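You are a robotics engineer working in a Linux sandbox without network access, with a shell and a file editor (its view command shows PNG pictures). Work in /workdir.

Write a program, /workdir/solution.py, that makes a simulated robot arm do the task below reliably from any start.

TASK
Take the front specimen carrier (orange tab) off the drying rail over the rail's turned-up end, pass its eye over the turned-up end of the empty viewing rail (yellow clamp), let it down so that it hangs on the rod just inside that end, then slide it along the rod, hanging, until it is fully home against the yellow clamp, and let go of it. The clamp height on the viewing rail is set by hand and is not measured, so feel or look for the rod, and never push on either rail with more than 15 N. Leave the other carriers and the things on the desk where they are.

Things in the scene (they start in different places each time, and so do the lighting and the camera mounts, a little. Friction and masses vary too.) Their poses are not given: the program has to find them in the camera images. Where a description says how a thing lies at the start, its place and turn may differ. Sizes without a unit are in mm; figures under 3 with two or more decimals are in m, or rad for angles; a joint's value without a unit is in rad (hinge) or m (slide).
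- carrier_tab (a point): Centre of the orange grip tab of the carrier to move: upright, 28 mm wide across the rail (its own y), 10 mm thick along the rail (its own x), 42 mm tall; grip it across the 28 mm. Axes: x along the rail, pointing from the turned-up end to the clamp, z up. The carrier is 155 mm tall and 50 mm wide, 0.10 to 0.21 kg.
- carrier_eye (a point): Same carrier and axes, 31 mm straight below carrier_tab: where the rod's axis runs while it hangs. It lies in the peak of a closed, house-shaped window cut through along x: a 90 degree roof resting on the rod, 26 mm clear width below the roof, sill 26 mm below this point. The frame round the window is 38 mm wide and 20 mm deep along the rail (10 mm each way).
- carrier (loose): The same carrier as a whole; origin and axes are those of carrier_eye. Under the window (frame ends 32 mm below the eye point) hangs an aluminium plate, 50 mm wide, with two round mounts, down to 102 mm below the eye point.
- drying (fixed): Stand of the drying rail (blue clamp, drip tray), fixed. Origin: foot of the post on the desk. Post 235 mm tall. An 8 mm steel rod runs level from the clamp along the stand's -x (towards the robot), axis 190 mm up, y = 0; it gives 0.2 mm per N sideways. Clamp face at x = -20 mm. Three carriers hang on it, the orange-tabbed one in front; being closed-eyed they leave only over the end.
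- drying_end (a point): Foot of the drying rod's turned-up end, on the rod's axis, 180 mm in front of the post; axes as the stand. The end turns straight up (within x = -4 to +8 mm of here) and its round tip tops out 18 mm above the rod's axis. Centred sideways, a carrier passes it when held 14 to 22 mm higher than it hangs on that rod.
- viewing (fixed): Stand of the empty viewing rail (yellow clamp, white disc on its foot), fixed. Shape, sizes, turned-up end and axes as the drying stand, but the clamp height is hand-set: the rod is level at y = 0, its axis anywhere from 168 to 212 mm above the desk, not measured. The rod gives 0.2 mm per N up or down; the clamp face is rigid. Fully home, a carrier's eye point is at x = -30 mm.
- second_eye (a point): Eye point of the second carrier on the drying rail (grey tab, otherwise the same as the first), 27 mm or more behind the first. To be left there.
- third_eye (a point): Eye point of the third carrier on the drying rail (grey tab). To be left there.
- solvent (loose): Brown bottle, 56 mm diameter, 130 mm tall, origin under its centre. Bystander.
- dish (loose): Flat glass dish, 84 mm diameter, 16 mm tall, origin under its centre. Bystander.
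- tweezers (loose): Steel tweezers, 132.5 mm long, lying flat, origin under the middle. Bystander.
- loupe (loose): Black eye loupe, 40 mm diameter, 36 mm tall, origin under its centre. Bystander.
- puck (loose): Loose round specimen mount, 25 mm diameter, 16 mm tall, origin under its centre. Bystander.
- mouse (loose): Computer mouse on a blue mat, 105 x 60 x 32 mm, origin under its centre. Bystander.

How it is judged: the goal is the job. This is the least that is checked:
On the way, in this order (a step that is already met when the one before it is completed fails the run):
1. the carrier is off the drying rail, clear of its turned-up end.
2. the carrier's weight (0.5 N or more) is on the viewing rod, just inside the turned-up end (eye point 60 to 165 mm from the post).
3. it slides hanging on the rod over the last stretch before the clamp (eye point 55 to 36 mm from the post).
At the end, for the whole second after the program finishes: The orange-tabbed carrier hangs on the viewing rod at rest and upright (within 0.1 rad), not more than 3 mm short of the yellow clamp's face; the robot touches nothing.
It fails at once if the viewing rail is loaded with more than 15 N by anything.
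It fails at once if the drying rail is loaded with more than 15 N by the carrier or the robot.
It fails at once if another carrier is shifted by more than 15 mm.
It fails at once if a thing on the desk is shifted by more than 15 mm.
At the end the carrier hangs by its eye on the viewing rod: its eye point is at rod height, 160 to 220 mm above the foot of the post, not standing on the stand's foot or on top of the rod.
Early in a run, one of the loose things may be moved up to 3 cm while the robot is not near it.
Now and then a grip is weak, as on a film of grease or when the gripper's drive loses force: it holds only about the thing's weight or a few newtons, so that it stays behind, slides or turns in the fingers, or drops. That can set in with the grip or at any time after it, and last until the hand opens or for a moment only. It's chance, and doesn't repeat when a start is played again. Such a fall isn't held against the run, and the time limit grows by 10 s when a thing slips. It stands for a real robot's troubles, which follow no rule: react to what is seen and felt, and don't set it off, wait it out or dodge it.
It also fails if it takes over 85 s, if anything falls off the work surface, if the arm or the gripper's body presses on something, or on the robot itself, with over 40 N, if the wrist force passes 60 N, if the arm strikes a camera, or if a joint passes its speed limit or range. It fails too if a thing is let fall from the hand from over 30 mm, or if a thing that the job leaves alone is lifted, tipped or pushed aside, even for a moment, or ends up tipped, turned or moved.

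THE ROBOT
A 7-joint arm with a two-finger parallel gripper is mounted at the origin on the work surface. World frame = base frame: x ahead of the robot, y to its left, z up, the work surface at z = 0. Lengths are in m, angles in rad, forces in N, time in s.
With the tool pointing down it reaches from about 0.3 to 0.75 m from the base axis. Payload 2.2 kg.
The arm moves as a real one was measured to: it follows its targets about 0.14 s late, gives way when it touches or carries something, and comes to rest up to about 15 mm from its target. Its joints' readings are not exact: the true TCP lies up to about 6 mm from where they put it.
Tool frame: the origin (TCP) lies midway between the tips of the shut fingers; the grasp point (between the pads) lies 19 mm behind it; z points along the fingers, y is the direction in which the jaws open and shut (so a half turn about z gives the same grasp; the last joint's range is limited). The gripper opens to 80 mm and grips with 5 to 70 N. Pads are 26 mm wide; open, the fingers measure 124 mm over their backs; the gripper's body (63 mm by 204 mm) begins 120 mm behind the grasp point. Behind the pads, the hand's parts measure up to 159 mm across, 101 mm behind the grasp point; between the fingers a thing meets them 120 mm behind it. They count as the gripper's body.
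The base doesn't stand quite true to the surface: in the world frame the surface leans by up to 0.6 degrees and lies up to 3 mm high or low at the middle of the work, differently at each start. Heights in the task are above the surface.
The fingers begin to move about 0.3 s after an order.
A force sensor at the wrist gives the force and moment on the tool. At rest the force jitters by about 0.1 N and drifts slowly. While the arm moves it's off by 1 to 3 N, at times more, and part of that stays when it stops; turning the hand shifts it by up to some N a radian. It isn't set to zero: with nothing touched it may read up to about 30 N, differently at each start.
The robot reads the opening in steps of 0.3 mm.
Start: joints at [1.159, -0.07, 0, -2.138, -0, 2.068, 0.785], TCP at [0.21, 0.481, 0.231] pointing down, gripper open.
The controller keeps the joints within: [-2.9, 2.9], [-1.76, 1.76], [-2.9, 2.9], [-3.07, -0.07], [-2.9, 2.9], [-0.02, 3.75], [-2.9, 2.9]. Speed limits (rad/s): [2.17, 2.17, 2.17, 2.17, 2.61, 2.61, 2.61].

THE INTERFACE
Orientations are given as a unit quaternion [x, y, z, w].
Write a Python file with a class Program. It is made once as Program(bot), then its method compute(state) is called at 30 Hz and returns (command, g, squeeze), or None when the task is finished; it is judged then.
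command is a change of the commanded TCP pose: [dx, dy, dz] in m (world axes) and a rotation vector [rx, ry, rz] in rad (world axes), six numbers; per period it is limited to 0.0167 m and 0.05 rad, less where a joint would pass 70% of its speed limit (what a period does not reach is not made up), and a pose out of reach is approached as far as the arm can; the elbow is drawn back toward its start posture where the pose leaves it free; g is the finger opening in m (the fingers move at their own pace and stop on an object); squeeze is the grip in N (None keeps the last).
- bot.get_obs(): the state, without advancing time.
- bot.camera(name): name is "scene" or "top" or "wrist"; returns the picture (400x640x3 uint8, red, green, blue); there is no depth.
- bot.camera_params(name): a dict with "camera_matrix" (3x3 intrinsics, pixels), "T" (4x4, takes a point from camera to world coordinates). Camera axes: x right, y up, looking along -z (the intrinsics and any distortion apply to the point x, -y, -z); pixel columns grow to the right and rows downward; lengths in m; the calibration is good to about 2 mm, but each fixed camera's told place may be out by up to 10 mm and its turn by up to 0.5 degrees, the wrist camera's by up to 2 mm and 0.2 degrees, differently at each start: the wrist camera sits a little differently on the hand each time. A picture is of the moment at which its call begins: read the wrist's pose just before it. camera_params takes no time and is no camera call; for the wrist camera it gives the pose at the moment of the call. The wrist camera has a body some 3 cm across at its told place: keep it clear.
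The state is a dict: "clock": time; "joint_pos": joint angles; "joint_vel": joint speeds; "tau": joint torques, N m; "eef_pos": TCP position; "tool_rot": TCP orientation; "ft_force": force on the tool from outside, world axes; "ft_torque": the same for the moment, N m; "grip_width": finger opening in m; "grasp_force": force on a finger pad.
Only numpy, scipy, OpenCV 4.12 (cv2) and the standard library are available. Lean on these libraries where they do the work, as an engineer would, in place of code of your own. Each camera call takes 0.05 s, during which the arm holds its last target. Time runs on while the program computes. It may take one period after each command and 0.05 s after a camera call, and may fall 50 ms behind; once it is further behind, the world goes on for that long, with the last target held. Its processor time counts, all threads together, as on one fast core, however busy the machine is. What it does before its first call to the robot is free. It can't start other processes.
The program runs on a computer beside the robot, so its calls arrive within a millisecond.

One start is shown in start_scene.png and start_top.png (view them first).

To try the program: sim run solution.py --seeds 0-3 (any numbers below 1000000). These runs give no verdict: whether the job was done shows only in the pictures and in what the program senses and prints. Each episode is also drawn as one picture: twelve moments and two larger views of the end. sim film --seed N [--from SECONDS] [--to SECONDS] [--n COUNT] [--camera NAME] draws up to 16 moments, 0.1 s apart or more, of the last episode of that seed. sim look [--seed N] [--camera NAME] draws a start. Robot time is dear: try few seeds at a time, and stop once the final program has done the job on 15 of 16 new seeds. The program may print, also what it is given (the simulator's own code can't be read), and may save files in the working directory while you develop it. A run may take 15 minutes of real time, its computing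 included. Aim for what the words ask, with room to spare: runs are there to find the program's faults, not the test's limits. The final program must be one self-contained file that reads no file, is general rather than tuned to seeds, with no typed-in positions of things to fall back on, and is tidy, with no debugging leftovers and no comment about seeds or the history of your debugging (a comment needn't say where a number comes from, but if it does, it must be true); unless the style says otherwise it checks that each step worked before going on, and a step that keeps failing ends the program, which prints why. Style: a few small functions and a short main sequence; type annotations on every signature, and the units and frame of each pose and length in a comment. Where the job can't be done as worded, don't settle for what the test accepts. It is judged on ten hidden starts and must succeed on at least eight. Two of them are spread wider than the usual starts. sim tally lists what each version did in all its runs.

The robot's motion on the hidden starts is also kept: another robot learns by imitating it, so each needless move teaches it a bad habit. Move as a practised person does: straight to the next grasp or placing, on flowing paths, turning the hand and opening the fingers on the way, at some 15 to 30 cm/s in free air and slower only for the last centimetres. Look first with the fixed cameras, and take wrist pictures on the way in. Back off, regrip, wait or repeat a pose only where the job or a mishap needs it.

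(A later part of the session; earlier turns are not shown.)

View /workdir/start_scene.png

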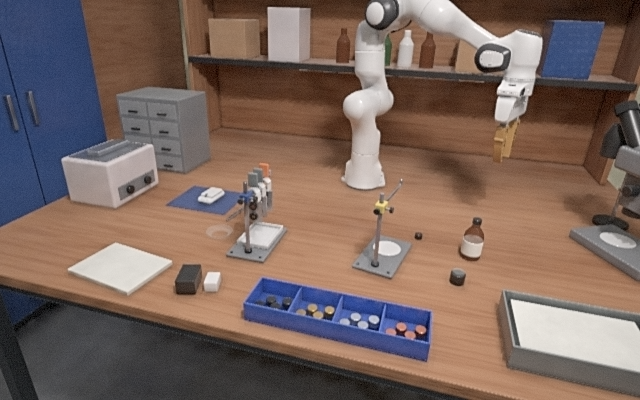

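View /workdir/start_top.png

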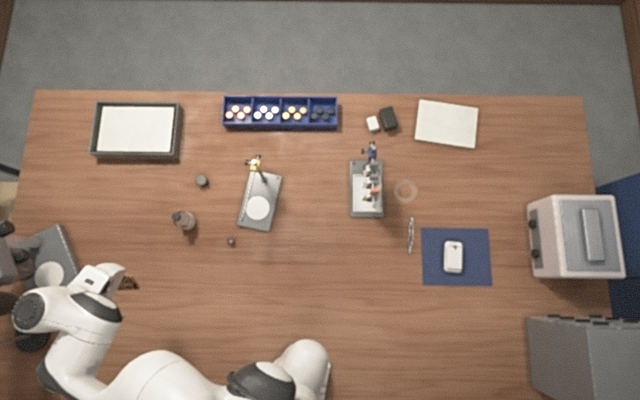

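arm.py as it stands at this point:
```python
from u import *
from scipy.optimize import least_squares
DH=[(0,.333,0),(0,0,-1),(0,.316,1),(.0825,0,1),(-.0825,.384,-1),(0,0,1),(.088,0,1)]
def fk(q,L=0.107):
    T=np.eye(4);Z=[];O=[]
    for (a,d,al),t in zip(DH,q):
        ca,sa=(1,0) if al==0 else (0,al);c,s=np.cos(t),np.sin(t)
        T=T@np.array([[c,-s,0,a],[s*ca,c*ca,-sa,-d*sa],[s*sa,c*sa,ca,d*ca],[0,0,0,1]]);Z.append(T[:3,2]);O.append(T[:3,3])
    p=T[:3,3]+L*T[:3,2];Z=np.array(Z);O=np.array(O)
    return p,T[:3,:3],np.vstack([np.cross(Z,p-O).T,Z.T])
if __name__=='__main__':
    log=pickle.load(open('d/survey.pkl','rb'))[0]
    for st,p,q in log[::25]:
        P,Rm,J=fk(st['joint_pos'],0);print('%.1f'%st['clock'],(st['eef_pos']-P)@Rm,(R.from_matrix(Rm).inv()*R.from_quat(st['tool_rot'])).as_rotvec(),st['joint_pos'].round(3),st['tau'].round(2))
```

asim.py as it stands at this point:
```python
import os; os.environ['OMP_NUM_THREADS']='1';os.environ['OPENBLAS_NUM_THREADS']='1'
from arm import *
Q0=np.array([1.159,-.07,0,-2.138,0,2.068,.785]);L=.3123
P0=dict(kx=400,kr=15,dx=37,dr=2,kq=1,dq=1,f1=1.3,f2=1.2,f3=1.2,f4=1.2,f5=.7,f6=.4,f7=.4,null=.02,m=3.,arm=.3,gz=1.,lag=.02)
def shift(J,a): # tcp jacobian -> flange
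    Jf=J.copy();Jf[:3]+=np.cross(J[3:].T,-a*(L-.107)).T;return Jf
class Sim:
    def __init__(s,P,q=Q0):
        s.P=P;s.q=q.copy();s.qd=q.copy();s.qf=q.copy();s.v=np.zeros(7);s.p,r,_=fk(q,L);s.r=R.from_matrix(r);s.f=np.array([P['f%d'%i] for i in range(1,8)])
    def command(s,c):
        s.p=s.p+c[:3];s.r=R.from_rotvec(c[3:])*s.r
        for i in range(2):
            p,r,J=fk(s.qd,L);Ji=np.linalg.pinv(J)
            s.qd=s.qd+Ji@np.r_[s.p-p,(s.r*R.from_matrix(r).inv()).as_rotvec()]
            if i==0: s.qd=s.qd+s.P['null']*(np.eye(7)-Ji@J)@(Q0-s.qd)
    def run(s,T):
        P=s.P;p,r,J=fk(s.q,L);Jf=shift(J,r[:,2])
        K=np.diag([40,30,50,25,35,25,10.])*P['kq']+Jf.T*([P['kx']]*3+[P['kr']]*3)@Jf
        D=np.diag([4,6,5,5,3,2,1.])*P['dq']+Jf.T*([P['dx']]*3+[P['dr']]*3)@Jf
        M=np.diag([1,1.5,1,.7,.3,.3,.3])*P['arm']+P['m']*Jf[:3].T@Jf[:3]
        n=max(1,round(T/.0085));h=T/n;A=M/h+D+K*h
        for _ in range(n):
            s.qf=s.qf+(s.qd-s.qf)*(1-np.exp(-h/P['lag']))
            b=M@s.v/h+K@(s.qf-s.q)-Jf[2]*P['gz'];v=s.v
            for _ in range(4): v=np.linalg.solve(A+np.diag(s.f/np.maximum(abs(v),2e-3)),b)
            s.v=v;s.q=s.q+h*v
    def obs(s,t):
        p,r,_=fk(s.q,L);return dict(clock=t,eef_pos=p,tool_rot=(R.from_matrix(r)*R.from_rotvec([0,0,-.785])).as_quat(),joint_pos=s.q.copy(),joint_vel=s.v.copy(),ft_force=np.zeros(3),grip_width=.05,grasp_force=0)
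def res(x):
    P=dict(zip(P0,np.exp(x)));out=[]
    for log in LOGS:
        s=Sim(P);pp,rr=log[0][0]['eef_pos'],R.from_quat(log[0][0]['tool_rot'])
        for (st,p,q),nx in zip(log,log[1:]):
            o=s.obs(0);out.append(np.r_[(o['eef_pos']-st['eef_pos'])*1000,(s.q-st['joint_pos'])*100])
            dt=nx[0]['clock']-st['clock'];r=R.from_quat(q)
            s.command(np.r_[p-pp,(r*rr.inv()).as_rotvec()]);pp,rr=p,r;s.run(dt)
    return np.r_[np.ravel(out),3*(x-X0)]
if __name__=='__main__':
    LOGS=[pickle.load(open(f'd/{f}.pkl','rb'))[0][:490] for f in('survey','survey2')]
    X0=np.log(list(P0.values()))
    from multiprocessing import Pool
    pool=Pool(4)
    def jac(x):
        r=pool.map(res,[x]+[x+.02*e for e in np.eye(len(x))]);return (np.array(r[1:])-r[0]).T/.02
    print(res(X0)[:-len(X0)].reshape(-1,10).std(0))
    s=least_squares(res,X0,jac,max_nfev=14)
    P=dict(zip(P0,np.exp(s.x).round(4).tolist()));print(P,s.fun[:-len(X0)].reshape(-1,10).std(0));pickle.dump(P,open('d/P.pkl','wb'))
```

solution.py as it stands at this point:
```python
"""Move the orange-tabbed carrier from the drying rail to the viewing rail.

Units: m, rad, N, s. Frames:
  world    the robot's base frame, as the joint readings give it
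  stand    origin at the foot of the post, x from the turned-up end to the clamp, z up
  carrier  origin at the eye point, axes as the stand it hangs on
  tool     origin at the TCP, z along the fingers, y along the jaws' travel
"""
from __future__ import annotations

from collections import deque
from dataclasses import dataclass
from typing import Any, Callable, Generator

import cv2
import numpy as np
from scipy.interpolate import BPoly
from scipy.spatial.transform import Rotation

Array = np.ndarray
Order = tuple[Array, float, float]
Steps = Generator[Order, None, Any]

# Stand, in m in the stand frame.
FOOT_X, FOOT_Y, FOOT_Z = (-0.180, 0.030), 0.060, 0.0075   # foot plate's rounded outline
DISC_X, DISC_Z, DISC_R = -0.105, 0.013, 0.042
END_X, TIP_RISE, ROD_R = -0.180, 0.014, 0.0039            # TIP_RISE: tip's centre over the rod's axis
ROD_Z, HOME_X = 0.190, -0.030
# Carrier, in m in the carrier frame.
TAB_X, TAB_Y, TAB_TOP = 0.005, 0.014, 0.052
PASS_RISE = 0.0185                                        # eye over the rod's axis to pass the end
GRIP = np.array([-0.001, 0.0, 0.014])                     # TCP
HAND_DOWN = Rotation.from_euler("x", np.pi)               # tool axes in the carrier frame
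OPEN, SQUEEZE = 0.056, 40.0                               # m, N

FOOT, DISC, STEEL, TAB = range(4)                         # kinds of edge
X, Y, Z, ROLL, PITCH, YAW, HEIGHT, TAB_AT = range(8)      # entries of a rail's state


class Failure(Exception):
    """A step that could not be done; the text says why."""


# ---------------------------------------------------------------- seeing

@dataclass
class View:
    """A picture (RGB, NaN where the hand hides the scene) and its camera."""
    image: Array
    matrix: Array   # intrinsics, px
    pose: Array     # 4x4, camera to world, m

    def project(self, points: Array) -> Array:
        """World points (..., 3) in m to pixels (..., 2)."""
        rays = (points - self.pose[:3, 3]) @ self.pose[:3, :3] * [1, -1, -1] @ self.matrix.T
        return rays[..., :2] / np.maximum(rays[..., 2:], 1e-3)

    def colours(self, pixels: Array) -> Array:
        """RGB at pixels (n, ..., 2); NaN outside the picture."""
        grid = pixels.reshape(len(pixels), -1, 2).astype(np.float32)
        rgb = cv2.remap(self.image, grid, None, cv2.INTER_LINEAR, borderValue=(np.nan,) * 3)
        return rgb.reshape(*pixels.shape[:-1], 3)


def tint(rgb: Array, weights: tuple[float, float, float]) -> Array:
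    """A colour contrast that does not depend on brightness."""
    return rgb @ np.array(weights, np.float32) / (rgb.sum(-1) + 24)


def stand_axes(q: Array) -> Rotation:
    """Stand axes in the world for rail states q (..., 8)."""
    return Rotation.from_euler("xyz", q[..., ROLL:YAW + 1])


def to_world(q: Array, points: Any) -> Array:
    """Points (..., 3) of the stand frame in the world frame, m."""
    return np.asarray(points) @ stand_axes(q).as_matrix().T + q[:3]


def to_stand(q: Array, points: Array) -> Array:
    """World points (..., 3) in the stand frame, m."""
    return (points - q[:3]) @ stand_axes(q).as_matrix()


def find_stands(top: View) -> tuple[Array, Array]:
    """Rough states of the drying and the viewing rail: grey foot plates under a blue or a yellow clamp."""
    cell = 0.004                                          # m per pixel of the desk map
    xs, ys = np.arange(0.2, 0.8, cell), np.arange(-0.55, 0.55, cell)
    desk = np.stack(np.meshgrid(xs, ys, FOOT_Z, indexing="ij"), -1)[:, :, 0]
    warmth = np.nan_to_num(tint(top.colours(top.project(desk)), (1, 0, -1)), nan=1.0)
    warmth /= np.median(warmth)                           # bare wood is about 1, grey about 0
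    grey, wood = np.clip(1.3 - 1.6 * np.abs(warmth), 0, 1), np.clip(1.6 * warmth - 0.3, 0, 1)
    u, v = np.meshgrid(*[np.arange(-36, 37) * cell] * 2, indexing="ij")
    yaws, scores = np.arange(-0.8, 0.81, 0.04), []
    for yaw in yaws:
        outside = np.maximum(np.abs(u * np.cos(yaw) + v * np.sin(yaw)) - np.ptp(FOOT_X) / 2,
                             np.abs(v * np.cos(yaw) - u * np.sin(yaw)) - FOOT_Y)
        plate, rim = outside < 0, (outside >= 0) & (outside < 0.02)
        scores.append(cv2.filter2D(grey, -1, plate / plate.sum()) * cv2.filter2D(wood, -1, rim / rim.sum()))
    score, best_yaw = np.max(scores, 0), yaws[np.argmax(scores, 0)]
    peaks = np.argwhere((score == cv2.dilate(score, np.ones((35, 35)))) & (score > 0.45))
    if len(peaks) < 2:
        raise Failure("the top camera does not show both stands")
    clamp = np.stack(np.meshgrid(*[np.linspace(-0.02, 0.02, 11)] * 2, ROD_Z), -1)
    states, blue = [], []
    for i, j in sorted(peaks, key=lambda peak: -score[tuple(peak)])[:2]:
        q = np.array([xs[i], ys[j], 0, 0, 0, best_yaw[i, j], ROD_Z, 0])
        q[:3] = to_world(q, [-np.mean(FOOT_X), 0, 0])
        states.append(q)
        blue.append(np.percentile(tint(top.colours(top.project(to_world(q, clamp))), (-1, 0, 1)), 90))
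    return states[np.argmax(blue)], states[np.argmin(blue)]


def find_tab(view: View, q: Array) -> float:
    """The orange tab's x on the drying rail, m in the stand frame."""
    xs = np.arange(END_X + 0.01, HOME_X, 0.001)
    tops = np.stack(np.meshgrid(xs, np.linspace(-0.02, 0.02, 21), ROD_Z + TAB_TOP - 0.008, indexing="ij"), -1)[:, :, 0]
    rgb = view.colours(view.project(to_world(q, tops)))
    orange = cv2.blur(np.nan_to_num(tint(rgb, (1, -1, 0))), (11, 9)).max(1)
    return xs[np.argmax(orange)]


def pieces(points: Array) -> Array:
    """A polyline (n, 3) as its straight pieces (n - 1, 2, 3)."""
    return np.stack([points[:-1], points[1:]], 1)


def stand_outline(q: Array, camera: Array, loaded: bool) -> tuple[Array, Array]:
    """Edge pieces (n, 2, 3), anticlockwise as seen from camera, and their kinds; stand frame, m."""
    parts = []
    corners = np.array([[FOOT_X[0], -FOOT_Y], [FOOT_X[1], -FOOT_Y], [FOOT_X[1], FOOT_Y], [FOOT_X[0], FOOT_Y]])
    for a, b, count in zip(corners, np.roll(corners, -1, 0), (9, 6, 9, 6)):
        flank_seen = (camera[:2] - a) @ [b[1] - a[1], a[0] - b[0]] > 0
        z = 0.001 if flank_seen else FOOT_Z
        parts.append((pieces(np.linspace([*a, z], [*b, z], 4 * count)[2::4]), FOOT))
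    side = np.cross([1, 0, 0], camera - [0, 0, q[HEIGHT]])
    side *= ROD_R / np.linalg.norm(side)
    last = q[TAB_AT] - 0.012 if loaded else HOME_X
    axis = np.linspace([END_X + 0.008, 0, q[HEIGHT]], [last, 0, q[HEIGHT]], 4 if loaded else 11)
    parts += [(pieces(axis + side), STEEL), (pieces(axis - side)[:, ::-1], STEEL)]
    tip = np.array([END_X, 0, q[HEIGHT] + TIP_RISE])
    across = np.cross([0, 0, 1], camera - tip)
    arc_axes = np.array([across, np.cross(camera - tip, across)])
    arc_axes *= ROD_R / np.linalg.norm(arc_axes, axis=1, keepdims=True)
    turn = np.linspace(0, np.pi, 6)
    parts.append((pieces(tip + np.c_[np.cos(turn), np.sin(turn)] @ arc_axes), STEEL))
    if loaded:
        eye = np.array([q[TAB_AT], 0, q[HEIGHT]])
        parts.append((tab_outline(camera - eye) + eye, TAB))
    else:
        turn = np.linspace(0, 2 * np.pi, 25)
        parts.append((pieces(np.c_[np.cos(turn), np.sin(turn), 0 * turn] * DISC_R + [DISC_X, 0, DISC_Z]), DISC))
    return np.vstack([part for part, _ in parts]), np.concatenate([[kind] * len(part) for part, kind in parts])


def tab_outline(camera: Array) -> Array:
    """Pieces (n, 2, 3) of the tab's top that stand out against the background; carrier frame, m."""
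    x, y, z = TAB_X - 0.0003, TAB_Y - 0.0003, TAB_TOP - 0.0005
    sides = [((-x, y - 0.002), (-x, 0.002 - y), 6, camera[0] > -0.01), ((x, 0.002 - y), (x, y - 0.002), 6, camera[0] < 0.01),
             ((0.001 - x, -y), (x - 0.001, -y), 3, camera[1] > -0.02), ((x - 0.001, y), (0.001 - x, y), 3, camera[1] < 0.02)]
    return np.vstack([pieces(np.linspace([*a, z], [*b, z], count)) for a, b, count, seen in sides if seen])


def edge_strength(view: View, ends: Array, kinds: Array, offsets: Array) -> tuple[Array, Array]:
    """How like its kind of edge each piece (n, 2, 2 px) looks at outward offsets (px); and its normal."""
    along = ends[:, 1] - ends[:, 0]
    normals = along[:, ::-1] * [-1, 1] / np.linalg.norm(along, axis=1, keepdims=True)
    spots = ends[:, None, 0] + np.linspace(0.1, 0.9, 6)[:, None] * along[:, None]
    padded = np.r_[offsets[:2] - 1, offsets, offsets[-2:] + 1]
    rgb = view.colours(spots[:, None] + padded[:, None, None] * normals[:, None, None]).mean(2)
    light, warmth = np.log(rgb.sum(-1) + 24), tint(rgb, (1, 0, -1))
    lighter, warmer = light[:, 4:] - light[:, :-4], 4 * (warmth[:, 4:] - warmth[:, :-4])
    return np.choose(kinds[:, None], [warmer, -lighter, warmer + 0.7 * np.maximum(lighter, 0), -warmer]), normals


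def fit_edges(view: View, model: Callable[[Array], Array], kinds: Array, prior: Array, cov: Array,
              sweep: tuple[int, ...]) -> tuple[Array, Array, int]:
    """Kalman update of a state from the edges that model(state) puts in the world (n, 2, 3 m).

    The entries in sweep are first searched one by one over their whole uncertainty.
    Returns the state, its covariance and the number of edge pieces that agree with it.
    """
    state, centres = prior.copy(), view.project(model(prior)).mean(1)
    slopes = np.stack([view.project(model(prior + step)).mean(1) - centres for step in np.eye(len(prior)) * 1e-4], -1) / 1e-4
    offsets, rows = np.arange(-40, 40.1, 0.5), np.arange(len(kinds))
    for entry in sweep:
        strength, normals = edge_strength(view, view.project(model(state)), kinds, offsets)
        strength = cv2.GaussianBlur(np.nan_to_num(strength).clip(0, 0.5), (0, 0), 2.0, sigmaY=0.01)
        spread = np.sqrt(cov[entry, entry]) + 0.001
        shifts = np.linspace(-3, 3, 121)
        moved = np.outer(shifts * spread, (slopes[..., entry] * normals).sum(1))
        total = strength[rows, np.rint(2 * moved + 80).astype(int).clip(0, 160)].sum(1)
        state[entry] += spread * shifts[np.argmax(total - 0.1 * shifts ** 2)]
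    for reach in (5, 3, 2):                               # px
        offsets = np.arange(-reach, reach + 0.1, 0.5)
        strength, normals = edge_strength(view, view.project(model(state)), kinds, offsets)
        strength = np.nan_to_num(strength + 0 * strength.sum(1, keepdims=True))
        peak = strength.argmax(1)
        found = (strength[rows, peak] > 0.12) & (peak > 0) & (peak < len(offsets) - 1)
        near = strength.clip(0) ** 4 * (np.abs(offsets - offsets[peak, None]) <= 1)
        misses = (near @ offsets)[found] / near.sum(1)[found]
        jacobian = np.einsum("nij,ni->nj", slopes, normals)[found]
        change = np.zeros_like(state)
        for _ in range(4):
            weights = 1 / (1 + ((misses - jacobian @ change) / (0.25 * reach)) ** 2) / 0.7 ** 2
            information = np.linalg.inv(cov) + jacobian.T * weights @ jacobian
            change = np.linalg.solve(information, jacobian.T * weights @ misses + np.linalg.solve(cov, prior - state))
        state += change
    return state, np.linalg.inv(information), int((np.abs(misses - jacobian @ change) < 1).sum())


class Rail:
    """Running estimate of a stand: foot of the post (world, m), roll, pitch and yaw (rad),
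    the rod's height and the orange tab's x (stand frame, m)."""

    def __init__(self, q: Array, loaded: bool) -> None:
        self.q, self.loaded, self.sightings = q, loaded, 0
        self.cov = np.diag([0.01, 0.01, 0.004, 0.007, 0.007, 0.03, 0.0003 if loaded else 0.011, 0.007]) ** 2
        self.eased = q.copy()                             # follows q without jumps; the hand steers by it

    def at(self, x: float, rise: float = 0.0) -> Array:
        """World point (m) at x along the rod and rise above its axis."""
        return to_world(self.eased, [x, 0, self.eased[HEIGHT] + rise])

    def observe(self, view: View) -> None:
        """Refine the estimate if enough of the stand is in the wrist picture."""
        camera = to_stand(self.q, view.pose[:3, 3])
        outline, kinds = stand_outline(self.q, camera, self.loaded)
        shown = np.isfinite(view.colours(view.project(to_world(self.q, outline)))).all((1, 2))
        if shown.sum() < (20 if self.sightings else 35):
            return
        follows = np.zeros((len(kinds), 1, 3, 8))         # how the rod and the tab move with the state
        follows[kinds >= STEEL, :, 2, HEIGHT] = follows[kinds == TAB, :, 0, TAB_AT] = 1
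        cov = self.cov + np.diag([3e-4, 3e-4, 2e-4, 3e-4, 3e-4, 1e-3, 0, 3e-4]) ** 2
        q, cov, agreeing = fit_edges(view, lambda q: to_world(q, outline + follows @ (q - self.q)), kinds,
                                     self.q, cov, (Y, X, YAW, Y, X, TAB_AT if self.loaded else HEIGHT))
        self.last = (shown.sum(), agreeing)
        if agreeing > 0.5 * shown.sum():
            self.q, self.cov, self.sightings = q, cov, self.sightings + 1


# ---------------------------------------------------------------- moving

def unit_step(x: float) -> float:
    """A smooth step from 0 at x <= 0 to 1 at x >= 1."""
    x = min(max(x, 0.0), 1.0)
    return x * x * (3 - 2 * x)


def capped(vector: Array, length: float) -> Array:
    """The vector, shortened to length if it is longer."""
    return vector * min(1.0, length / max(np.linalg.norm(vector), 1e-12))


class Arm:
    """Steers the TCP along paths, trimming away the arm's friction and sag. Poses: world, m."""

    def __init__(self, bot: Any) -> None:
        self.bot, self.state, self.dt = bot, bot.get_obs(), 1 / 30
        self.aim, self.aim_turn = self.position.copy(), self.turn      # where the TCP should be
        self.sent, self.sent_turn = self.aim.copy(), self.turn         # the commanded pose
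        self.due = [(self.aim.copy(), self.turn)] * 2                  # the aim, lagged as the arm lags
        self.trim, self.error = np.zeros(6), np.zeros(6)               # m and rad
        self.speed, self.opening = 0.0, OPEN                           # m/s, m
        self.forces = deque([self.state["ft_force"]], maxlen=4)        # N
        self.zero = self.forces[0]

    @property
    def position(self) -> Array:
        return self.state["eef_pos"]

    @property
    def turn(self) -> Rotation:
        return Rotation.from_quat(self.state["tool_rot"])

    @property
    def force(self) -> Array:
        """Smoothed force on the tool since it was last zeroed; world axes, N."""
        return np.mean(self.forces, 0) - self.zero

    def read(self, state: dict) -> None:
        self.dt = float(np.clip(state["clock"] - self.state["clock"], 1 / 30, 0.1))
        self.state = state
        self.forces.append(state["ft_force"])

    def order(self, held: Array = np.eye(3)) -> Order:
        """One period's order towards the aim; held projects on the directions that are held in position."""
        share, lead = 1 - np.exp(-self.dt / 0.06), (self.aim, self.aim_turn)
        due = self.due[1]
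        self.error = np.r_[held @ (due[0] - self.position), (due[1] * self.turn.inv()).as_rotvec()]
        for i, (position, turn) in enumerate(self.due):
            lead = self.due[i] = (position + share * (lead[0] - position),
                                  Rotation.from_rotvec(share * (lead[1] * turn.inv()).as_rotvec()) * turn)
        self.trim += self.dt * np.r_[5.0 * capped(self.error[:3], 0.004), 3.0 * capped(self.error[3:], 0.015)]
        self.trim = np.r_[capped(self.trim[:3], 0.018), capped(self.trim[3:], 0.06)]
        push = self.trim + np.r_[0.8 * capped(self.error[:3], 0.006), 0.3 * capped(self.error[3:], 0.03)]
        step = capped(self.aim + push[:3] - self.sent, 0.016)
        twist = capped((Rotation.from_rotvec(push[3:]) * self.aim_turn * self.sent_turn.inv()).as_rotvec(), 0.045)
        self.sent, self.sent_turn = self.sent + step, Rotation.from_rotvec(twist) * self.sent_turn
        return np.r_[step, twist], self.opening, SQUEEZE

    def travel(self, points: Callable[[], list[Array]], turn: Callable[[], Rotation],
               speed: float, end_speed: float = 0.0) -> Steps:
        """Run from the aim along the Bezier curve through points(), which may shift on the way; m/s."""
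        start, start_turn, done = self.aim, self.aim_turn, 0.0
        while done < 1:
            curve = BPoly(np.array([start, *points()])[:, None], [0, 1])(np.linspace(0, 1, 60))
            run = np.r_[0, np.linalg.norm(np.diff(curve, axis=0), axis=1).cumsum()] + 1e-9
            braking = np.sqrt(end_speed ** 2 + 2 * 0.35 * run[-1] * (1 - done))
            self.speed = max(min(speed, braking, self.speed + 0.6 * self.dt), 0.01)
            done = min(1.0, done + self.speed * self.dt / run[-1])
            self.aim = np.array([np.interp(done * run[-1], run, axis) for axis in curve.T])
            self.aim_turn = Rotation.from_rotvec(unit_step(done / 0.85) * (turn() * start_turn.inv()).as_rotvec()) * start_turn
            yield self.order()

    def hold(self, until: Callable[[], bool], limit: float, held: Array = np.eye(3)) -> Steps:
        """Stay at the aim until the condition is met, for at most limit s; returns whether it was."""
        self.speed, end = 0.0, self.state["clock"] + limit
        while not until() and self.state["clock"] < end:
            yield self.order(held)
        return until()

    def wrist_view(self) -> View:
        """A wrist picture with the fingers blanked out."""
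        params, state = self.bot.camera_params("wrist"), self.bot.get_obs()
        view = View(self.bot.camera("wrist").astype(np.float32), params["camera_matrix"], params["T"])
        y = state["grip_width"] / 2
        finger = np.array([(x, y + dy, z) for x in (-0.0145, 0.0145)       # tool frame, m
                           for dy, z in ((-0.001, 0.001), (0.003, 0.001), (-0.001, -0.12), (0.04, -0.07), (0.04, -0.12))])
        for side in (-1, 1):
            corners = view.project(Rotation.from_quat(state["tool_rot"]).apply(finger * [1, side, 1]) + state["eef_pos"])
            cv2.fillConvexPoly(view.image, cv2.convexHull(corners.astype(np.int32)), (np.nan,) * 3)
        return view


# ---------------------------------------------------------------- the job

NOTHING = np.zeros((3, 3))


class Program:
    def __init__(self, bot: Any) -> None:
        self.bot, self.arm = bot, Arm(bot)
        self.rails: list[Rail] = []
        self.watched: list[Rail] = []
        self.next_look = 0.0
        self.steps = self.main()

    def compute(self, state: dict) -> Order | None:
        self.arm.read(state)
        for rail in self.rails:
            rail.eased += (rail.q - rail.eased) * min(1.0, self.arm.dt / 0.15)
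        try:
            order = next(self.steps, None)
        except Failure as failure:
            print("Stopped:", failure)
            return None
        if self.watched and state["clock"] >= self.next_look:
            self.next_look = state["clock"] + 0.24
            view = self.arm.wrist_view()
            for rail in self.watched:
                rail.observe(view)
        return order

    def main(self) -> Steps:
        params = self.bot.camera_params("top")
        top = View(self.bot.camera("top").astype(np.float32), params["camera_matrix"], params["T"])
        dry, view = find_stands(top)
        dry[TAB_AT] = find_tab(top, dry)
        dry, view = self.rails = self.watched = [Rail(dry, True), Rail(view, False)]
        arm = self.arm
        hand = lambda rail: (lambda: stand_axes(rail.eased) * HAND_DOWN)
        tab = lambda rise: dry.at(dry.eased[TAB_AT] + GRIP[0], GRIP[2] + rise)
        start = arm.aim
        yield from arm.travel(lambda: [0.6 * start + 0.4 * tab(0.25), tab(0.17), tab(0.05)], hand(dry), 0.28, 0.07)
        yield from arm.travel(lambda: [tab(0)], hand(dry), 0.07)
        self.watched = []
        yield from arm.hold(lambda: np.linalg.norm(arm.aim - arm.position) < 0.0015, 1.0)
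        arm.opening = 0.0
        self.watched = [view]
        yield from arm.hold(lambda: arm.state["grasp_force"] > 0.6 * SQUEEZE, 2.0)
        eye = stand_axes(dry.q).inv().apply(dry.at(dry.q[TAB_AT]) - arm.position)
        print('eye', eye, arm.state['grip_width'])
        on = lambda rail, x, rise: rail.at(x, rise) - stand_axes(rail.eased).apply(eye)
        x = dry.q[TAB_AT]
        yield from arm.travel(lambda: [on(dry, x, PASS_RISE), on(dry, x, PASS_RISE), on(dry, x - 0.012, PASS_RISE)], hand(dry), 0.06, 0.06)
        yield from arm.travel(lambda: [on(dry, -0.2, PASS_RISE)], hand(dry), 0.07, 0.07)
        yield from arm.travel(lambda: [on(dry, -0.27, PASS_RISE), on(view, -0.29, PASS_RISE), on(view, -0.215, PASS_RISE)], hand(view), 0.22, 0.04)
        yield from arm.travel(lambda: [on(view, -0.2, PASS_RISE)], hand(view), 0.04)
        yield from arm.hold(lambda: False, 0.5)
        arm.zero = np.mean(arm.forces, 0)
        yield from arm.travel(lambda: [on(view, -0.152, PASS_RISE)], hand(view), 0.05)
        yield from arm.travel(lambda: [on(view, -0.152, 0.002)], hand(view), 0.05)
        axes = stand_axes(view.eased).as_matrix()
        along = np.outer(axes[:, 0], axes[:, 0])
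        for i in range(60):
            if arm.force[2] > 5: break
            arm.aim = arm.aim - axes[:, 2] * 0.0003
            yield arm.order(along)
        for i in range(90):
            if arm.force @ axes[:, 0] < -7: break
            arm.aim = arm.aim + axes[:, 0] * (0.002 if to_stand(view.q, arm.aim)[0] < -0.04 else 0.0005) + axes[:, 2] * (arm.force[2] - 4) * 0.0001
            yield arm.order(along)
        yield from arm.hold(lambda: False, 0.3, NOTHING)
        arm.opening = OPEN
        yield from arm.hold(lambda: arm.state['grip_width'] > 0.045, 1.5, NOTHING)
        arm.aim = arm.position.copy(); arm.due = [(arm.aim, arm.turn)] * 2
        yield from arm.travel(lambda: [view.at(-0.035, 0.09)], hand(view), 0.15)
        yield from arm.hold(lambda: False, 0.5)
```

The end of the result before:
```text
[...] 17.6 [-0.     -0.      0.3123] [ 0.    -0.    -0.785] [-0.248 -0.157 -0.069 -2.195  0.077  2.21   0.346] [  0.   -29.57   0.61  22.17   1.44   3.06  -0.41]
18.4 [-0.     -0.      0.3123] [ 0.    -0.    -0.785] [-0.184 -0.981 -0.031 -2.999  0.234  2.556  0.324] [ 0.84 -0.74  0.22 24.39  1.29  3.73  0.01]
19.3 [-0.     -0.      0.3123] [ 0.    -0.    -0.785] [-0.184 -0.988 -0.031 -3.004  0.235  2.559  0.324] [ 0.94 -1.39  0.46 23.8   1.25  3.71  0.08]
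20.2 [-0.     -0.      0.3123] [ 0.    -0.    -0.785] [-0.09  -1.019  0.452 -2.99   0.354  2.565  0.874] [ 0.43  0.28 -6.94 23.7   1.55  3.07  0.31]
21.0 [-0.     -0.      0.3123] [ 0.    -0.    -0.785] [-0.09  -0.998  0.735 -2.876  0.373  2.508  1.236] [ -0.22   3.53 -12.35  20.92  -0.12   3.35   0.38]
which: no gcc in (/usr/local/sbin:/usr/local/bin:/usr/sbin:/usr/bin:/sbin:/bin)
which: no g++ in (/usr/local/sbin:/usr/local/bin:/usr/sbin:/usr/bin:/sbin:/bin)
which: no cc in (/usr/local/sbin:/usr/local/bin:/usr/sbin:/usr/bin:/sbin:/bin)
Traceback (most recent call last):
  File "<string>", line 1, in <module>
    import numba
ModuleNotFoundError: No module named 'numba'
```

```bash
cd /workdir; sed -i 's/@(Q0-s.qd)/@((Q0-s.qd)*[0,0,1,0,0,0,0])/; s/null=.02/null=.04/; s/s=least_squares(res,X0,jac,max_nfev=14)/s=least_squares(res,X0,jac,max_nfev=25,bounds=(X0-1.8,X0+1.8))/' asim.py; time python3 asim.py
```

```text
[1.5663 2.2997 1.3153 2.7596 0.6696 2.8078 0.5522 0.3745 0.2335 0.4281]
{'kx': 374.9628, 'kr': 24.0233, 'dx': 46.3819, 'dr': 3.7169, 'kq': 0.6222, 'dq': 0.7356, 'f1': 0.889, 'f2': 1.0887, 'f3': 0.4188, 'f4': 0.6971, 'f5': 0.7542, 'f6': 0.3154, 'f7': 0.4288, 'null': 0.0252, 'm': 3.7451, 'arm': 0.4993, 'gz': 1.7032, 'lag': 0.01} [0.7791 0.8703 0.8876 0.5742 0.3024 0.5216 0.2322 0.3215 0.1574 0.2818]

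real	1m36.845s
user	4m27.219s
sys	0m0.378s
```

```bash
cd /workdir; python3 - <<'E'
s=open('solution.py').read()
a=s.index("class Arm:"); b=s.index("    def hold(")
s=s[:a]+'''def jacobian(joints: Array, reach: float) -> Array:
    """6x7 Jacobian (world axes) of the point reach m along the hand's axis from the last joint."""
    frame, frames = np.eye(4), []
    for (a, d, twist), angle in zip(LINKS, joints):
        c, s, ct, st = np.cos(angle), np.sin(angle), np.cos(twist), np.sin(twist)
        frame = frame @ [[c, -s, 0, a], [s * ct, c * ct, -st, -d * st], [s * st, c * st, ct, d * ct], [0, 0, 0, 1]]
        frames.append(frame)
    axes, origins = np.array(frames)[:, :3, 2], np.array(frames)[:, :3, 3]
    return np.c_[np.cross(axes, origins[-1] + reach * axes[-1] - origins), axes].T


def friction_lead(joints: Array, twist: Array) -> Array:
    """How far the command must lead the TCP (m, rad) to overcome joint friction at a twist (m/s, rad/s)."""
    tcp, flange = jacobian(joints, TCP_REACH), jacobian(joints, FLANGE_REACH)
    inverse = np.linalg.pinv(tcp)
    rates = inverse @ twist - 0.75 * joints[2] * (np.eye(7) - inverse @ tcp)[:, 2]   # with the elbow's drift home
    stiffness = np.diag(JOINT_STIFFNESS) + flange.T * HAND_STIFFNESS @ flange
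    return tcp @ np.linalg.solve(stiffness, JOINT_FRICTION * np.tanh(rates / G['w0']))

LINKS = [(0, 0.333, 0), (0, 0, -np.pi / 2), (0, 0.316, np.pi / 2), (0.0825, 0, np.pi / 2),
         (-0.0825, 0.384, -np.pi / 2), (0, 0, np.pi / 2), (0.088, 0, np.pi / 2)]
FLANGE_REACH, TCP_REACH = 0.107, 0.3123
JOINT_STIFFNESS = np.array([25.0, 19, 31, 16, 22, 16, 6])
HAND_STIFFNESS = np.array([375.0, 375, 375, 24, 24, 24])
JOINT_FRICTION = np.array([0.89, 1.09, 0.42, 0.70, 0.75, 0.32, 0.43])
G=dict(w0=.02,ff=.9,kp=.8,ki=3.,ke=3.,lag=.07,lead=.02,rp=.3,ri=2.,vs=.1)

class Arm:
    """Steers the TCP along paths, trimming away the arm's friction and sag. Poses: world, m."""

    def __init__(self, bot: Any) -> None:
        self.bot, self.state, self.dt = bot, bot.get_obs(), 1 / 30
        self.sent, self.sent_turn = self.position, self.turn           # the commanded pose
        self.trim, self.error = np.zeros(6), np.zeros(6)               # m and rad
        self.opening = OPEN                                            # m
        self.forces = deque([self.state["ft_force"]], maxlen=4)        # N
        self.zero = self.forces[0]
        self.aim_here()

    @property
    def position(self) -> Array:
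        return self.state["eef_pos"]

    @property
    def turn(self) -> Rotation:
        return Rotation.from_quat(self.state["tool_rot"])

    @property
    def force(self) -> Array:
        """Smoothed force on the tool since it was last zeroed; world axes, N."""
        return np.mean(self.forces, 0) - self.zero

    def aim_here(self) -> None:
        """Give up the present aim for the pose the TCP is in."""
        self.aim, self.aim_turn, self.speed = self.position, self.turn, 0.0
        self.last_aim, self.lags = (self.aim, self.aim_turn), np.zeros((2, 6))

    def read(self, state: dict) -> None:
        self.dt = float(np.clip(state["clock"] - self.state["clock"], 1 / 30, 0.12))
        self.state = state
        self.forces.append(state["ft_force"])

    def order(self, held: Array = np.eye(3)) -> Order:
        """One period's order towards the aim; held projects on the directions that are held in position."""
        move = offset((self.aim, self.aim_turn), self.last_aim)
        self.last_aim = self.aim, self.aim_turn
        for _ in range(4):                                # the arm trails its aim like two first-order lags
            self.lags[0] += (0 - self.lags[0]) * (1 - np.exp(-self.dt / 4 / G['lag']))
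            self.lags[1] += (self.lags[0] - self.lags[1]) * (1 - np.exp(-self.dt / 4 / G['lag']))
        self.lags += move
        self.error = offset(self.last_aim, (self.position, self.turn)) - self.lags[1]
        self.error[:3] = held @ self.error[:3]
        error = capped(self.error, 0.005, 0.03)
        self.trim += self.dt * np.repeat([G['ki'], G['ri']], 3) * error / (1 + (self.speed / G['vs']) ** 2)
        self.trim = capped(self.trim, 0.012, 0.04)
        twist = move / self.dt
        push = self.trim + np.repeat([G['kp'], G['rp']], 3) * error + G['lead'] * twist
        push += G['ff'] * friction_lead(self.state["joint_pos"], twist + G['ke'] * error)
        goal = self.aim + push[:3], Rotation.from_rotvec(push[3:]) * self.aim_turn
        step = capped(offset(goal, (self.sent, self.sent_turn)), 0.0165, 0.049)
        self.sent, self.sent_turn = self.sent + step[:3], Rotation.from_rotvec(step[3:]) * self.sent_turn
        return step, self.opening, SQUEEZE

    def travel(self, points: Callable[[], list[Array]], turn: Callable[[], Rotation],
               speed: float, end_speed: float = 0.0) -> Steps:
        """Run from the aim along the Bezier curve through points(), which may shift on the way; m/s."""
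        start, start_turn, done = self.aim, self.aim_turn, 0.0
        while done < 1:
            curve = BPoly(np.array([start, *points()])[:, None], [0, 1])(np.linspace(0, 1, 60))
            run = np.r_[0, np.linalg.norm(np.diff(curve, axis=0), axis=1).cumsum()] + 1e-9
            braking = np.sqrt(end_speed ** 2 + 2 * 0.3 * run[-1] * (1 - done))
            self.speed = max(min(speed, braking, self.speed + 0.5 * self.dt), 0.01)
            done = min(1.0, done + self.speed * self.dt / run[-1])
            self.aim = np.array([np.interp(done * run[-1], run, axis) for axis in curve.T])
            self.aim_turn = Rotation.from_rotvec(unit_step(done / 0.95) * (turn() * start_turn.inv()).as_rotvec()) * start_turn
            yield self.order()

'''+s[b:]
a=s.index("def capped"); b=s.index("def jacobian")
s=s[:a]+'''def capped(change: Array, length: float, angle: float) -> Array:
    """A pose change (m, rad) with its shift held to length and its turn to angle."""
    sizes = np.linalg.norm(change.reshape(2, 3), axis=1) + 1e-12
    return change * np.repeat(np.minimum(1, [length, angle] / sizes), 3)


def offset(pose: Pose, base: Pose) -> Array:
    """The shift (m) and rotation vector (rad) that take base to pose; world axes."""
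    return np.r_[pose[0] - base[0], (pose[1] * base[1].inv()).as_rotvec()]


'''+s[b:]
s=s.replace("Order = tuple","Pose = tuple[Array, Rotation]                             # world frame, m\nOrder = tuple")
open('solution.py','w').write(s)
E
cat > tune.py <<'E'
from asim import *
import solution as S
P=pickle.load(open('d/P.pkl','rb'))
def episode(k,verbose=False):
    rg=np.random.default_rng(k);PP=dict(P)
    for i in range(1,8): PP['f%d'%i]*=rg.uniform(.7,1.35)
    PP['gz']=rg.uniform(0,3);PP['lag']=rg.uniform(.01,.035)
    sim=Sim(PP);t=[0.]
    class B: get_obs=staticmethod(lambda: sim.obs(t[0]))
    arm=S.Arm(B);sg=1 if k%2 else -1
    qs=[np.array([rg.uniform(.57,.69),s*rg.uniform(.07,.24),0,0,0,rg.uniform(-.25,.25),.19,-.135]) for s in(sg,-sg)]
    qs[1][6]=rg.uniform(.168,.212);d,v=qs
    at=lambda q,x,z:S.to_world(q,[x,0,q[6]+.014+z]);hand=lambda q:(lambda:S.stand_axes(q)*S.HAND_DOWN);ph=[0];Z=.0185
    def main():
        st=arm.aim
        yield from arm.travel(lambda:[.6*st+.4*at(d,-.135,.25),at(d,-.135,.17),at(d,-.135,.055)],hand(d),.28,.09)
        ph[0]=1;yield from arm.travel(lambda:[at(d,-.135,0)],hand(d),.09)
        yield from arm.hold(lambda:False,.3);ph[0]=2
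        yield from arm.hold(lambda:False,.4);ph[0]=0;sim.P['gz']+=1.5
        yield from arm.travel(lambda:[at(d,-.135,Z),at(d,-.135,Z),at(d,-.147,Z)],hand(d),.05,.05);ph[0]=3
        yield from arm.travel(lambda:[at(d,-.205,Z)],hand(d),.07,.07);ph[0]=0
        yield from arm.travel(lambda:[at(d,-.27,Z),at(v,-.29,Z),at(v,-.22,Z)],hand(v),.22,.05);ph[0]=4
        yield from arm.travel(lambda:[at(v,-.155,Z)],hand(v),.05,.03)
    E=[];nl=0;X=[];C=[]
    for c,_,_ in main():
        sim.command(c);sim.run(1/30);t[0]+=1/30;C.append(c[:3])
        if t[0]>nl: nl=t[0]+.25;sim.run(.05);t[0]+=.05
        o=sim.obs(t[0]);arm.read(o);p=S.to_stand(v if ph[0]==4 else d,o['eef_pos']);X.append(o['eef_pos'])
        e=None
        if ph[0]==1: e=np.r_[p[:2]-[-.135,0],min(0,p[2]-.204)]*.5
        if ph[0]==2: e=p-[-.135,0,.204]
        if ph[0]==3 and p[0]<-.16: e=(p-[p[0],0,.204+Z])
        if ph[0]==4 and p[0]>-.2: e=(p-[p[0],0,v[6]+.014+Z])*1.5
        if e is not None: E.append(np.r_[ph[0],e*1000])
    E=np.array(E);j=np.abs(np.diff(np.array(C),2,axis=0)).mean()*1000
    return np.r_[[np.linalg.norm(E[E[:,0]==i,1:],axis=1).max() for i in(1,2,3,4)],j]
def job(a):
    S.G.update(a[0]);return episode(a[1])
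if __name__=='__main__':
    from multiprocessing import Pool
    pool=Pool(4)
    def ev(g): return np.array(pool.map(job,[(g,k) for k in range(12)]))
    g=dict(S.G);print('noff',ev(dict(g,ff=0,ki=5)).mean(0));r=ev(g);print(r.mean(0));cost=lambda r:np.sqrt((r[:,:4]**2).mean(0)).sum()+2*r[:,4].mean();best=cost(r)
    for step in(1.5,1.5,1.2):
        for k in g:
            for m in(step,1/step):
                if k in('lag','ff'): m=m**.4
                h=dict(g);h[k]*=m;r=ev(h)
                if cost(r)<best: best,g,rb=cost(r),h,r;break
        print({k:round(x,3) for k,x in g.items()},rb.mean(0),rb.max(0),flush=True)
E
time python3 tune.py
```

```text
noff [1.2798 0.7825 1.6044 1.4727 1.4584]
[0.8331 1.489  1.4375 1.5766 1.6163]
{'w0': 0.013, 'ff': 0.9, 'kp': 1.2, 'ki': 4.5, 'ke': 4.5, 'lag': 0.06, 'lead': 0.02, 'rp': 0.2, 'ri': 3.0, 'vs': 0.1} [0.9581 0.7352 0.9184 1.1843 1.736 ] [1.729  0.9979 1.4642 1.7446 1.9548]
{'w0': 0.009, 'ff': 1.058, 'kp': 1.8, 'ki': 4.5, 'ke': 4.5, 'lag': 0.06, 'lead': 0.02, 'rp': 0.3, 'ri': 4.5, 'vs': 0.1} [0.6773 0.4875 0.6943 0.9798 1.9838] [0.8793 0.8063 1.041  1.6649 2.4097]
{'w0': 0.011, 'ff': 1.058, 'kp': 2.16, 'ki': 4.5, 'ke': 3.75, 'lag': 0.06, 'lead': 0.02, 'rp': 0.36, 'ri': 5.4, 'vs': 0.12} [0.6431 0.4977 0.6657 0.8169 1.9623] [1.0009 0.7951 1.0435 1.3718 2.2347]

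real	0m45.967s
user	2m49.419s
sys	0m0.375s
```

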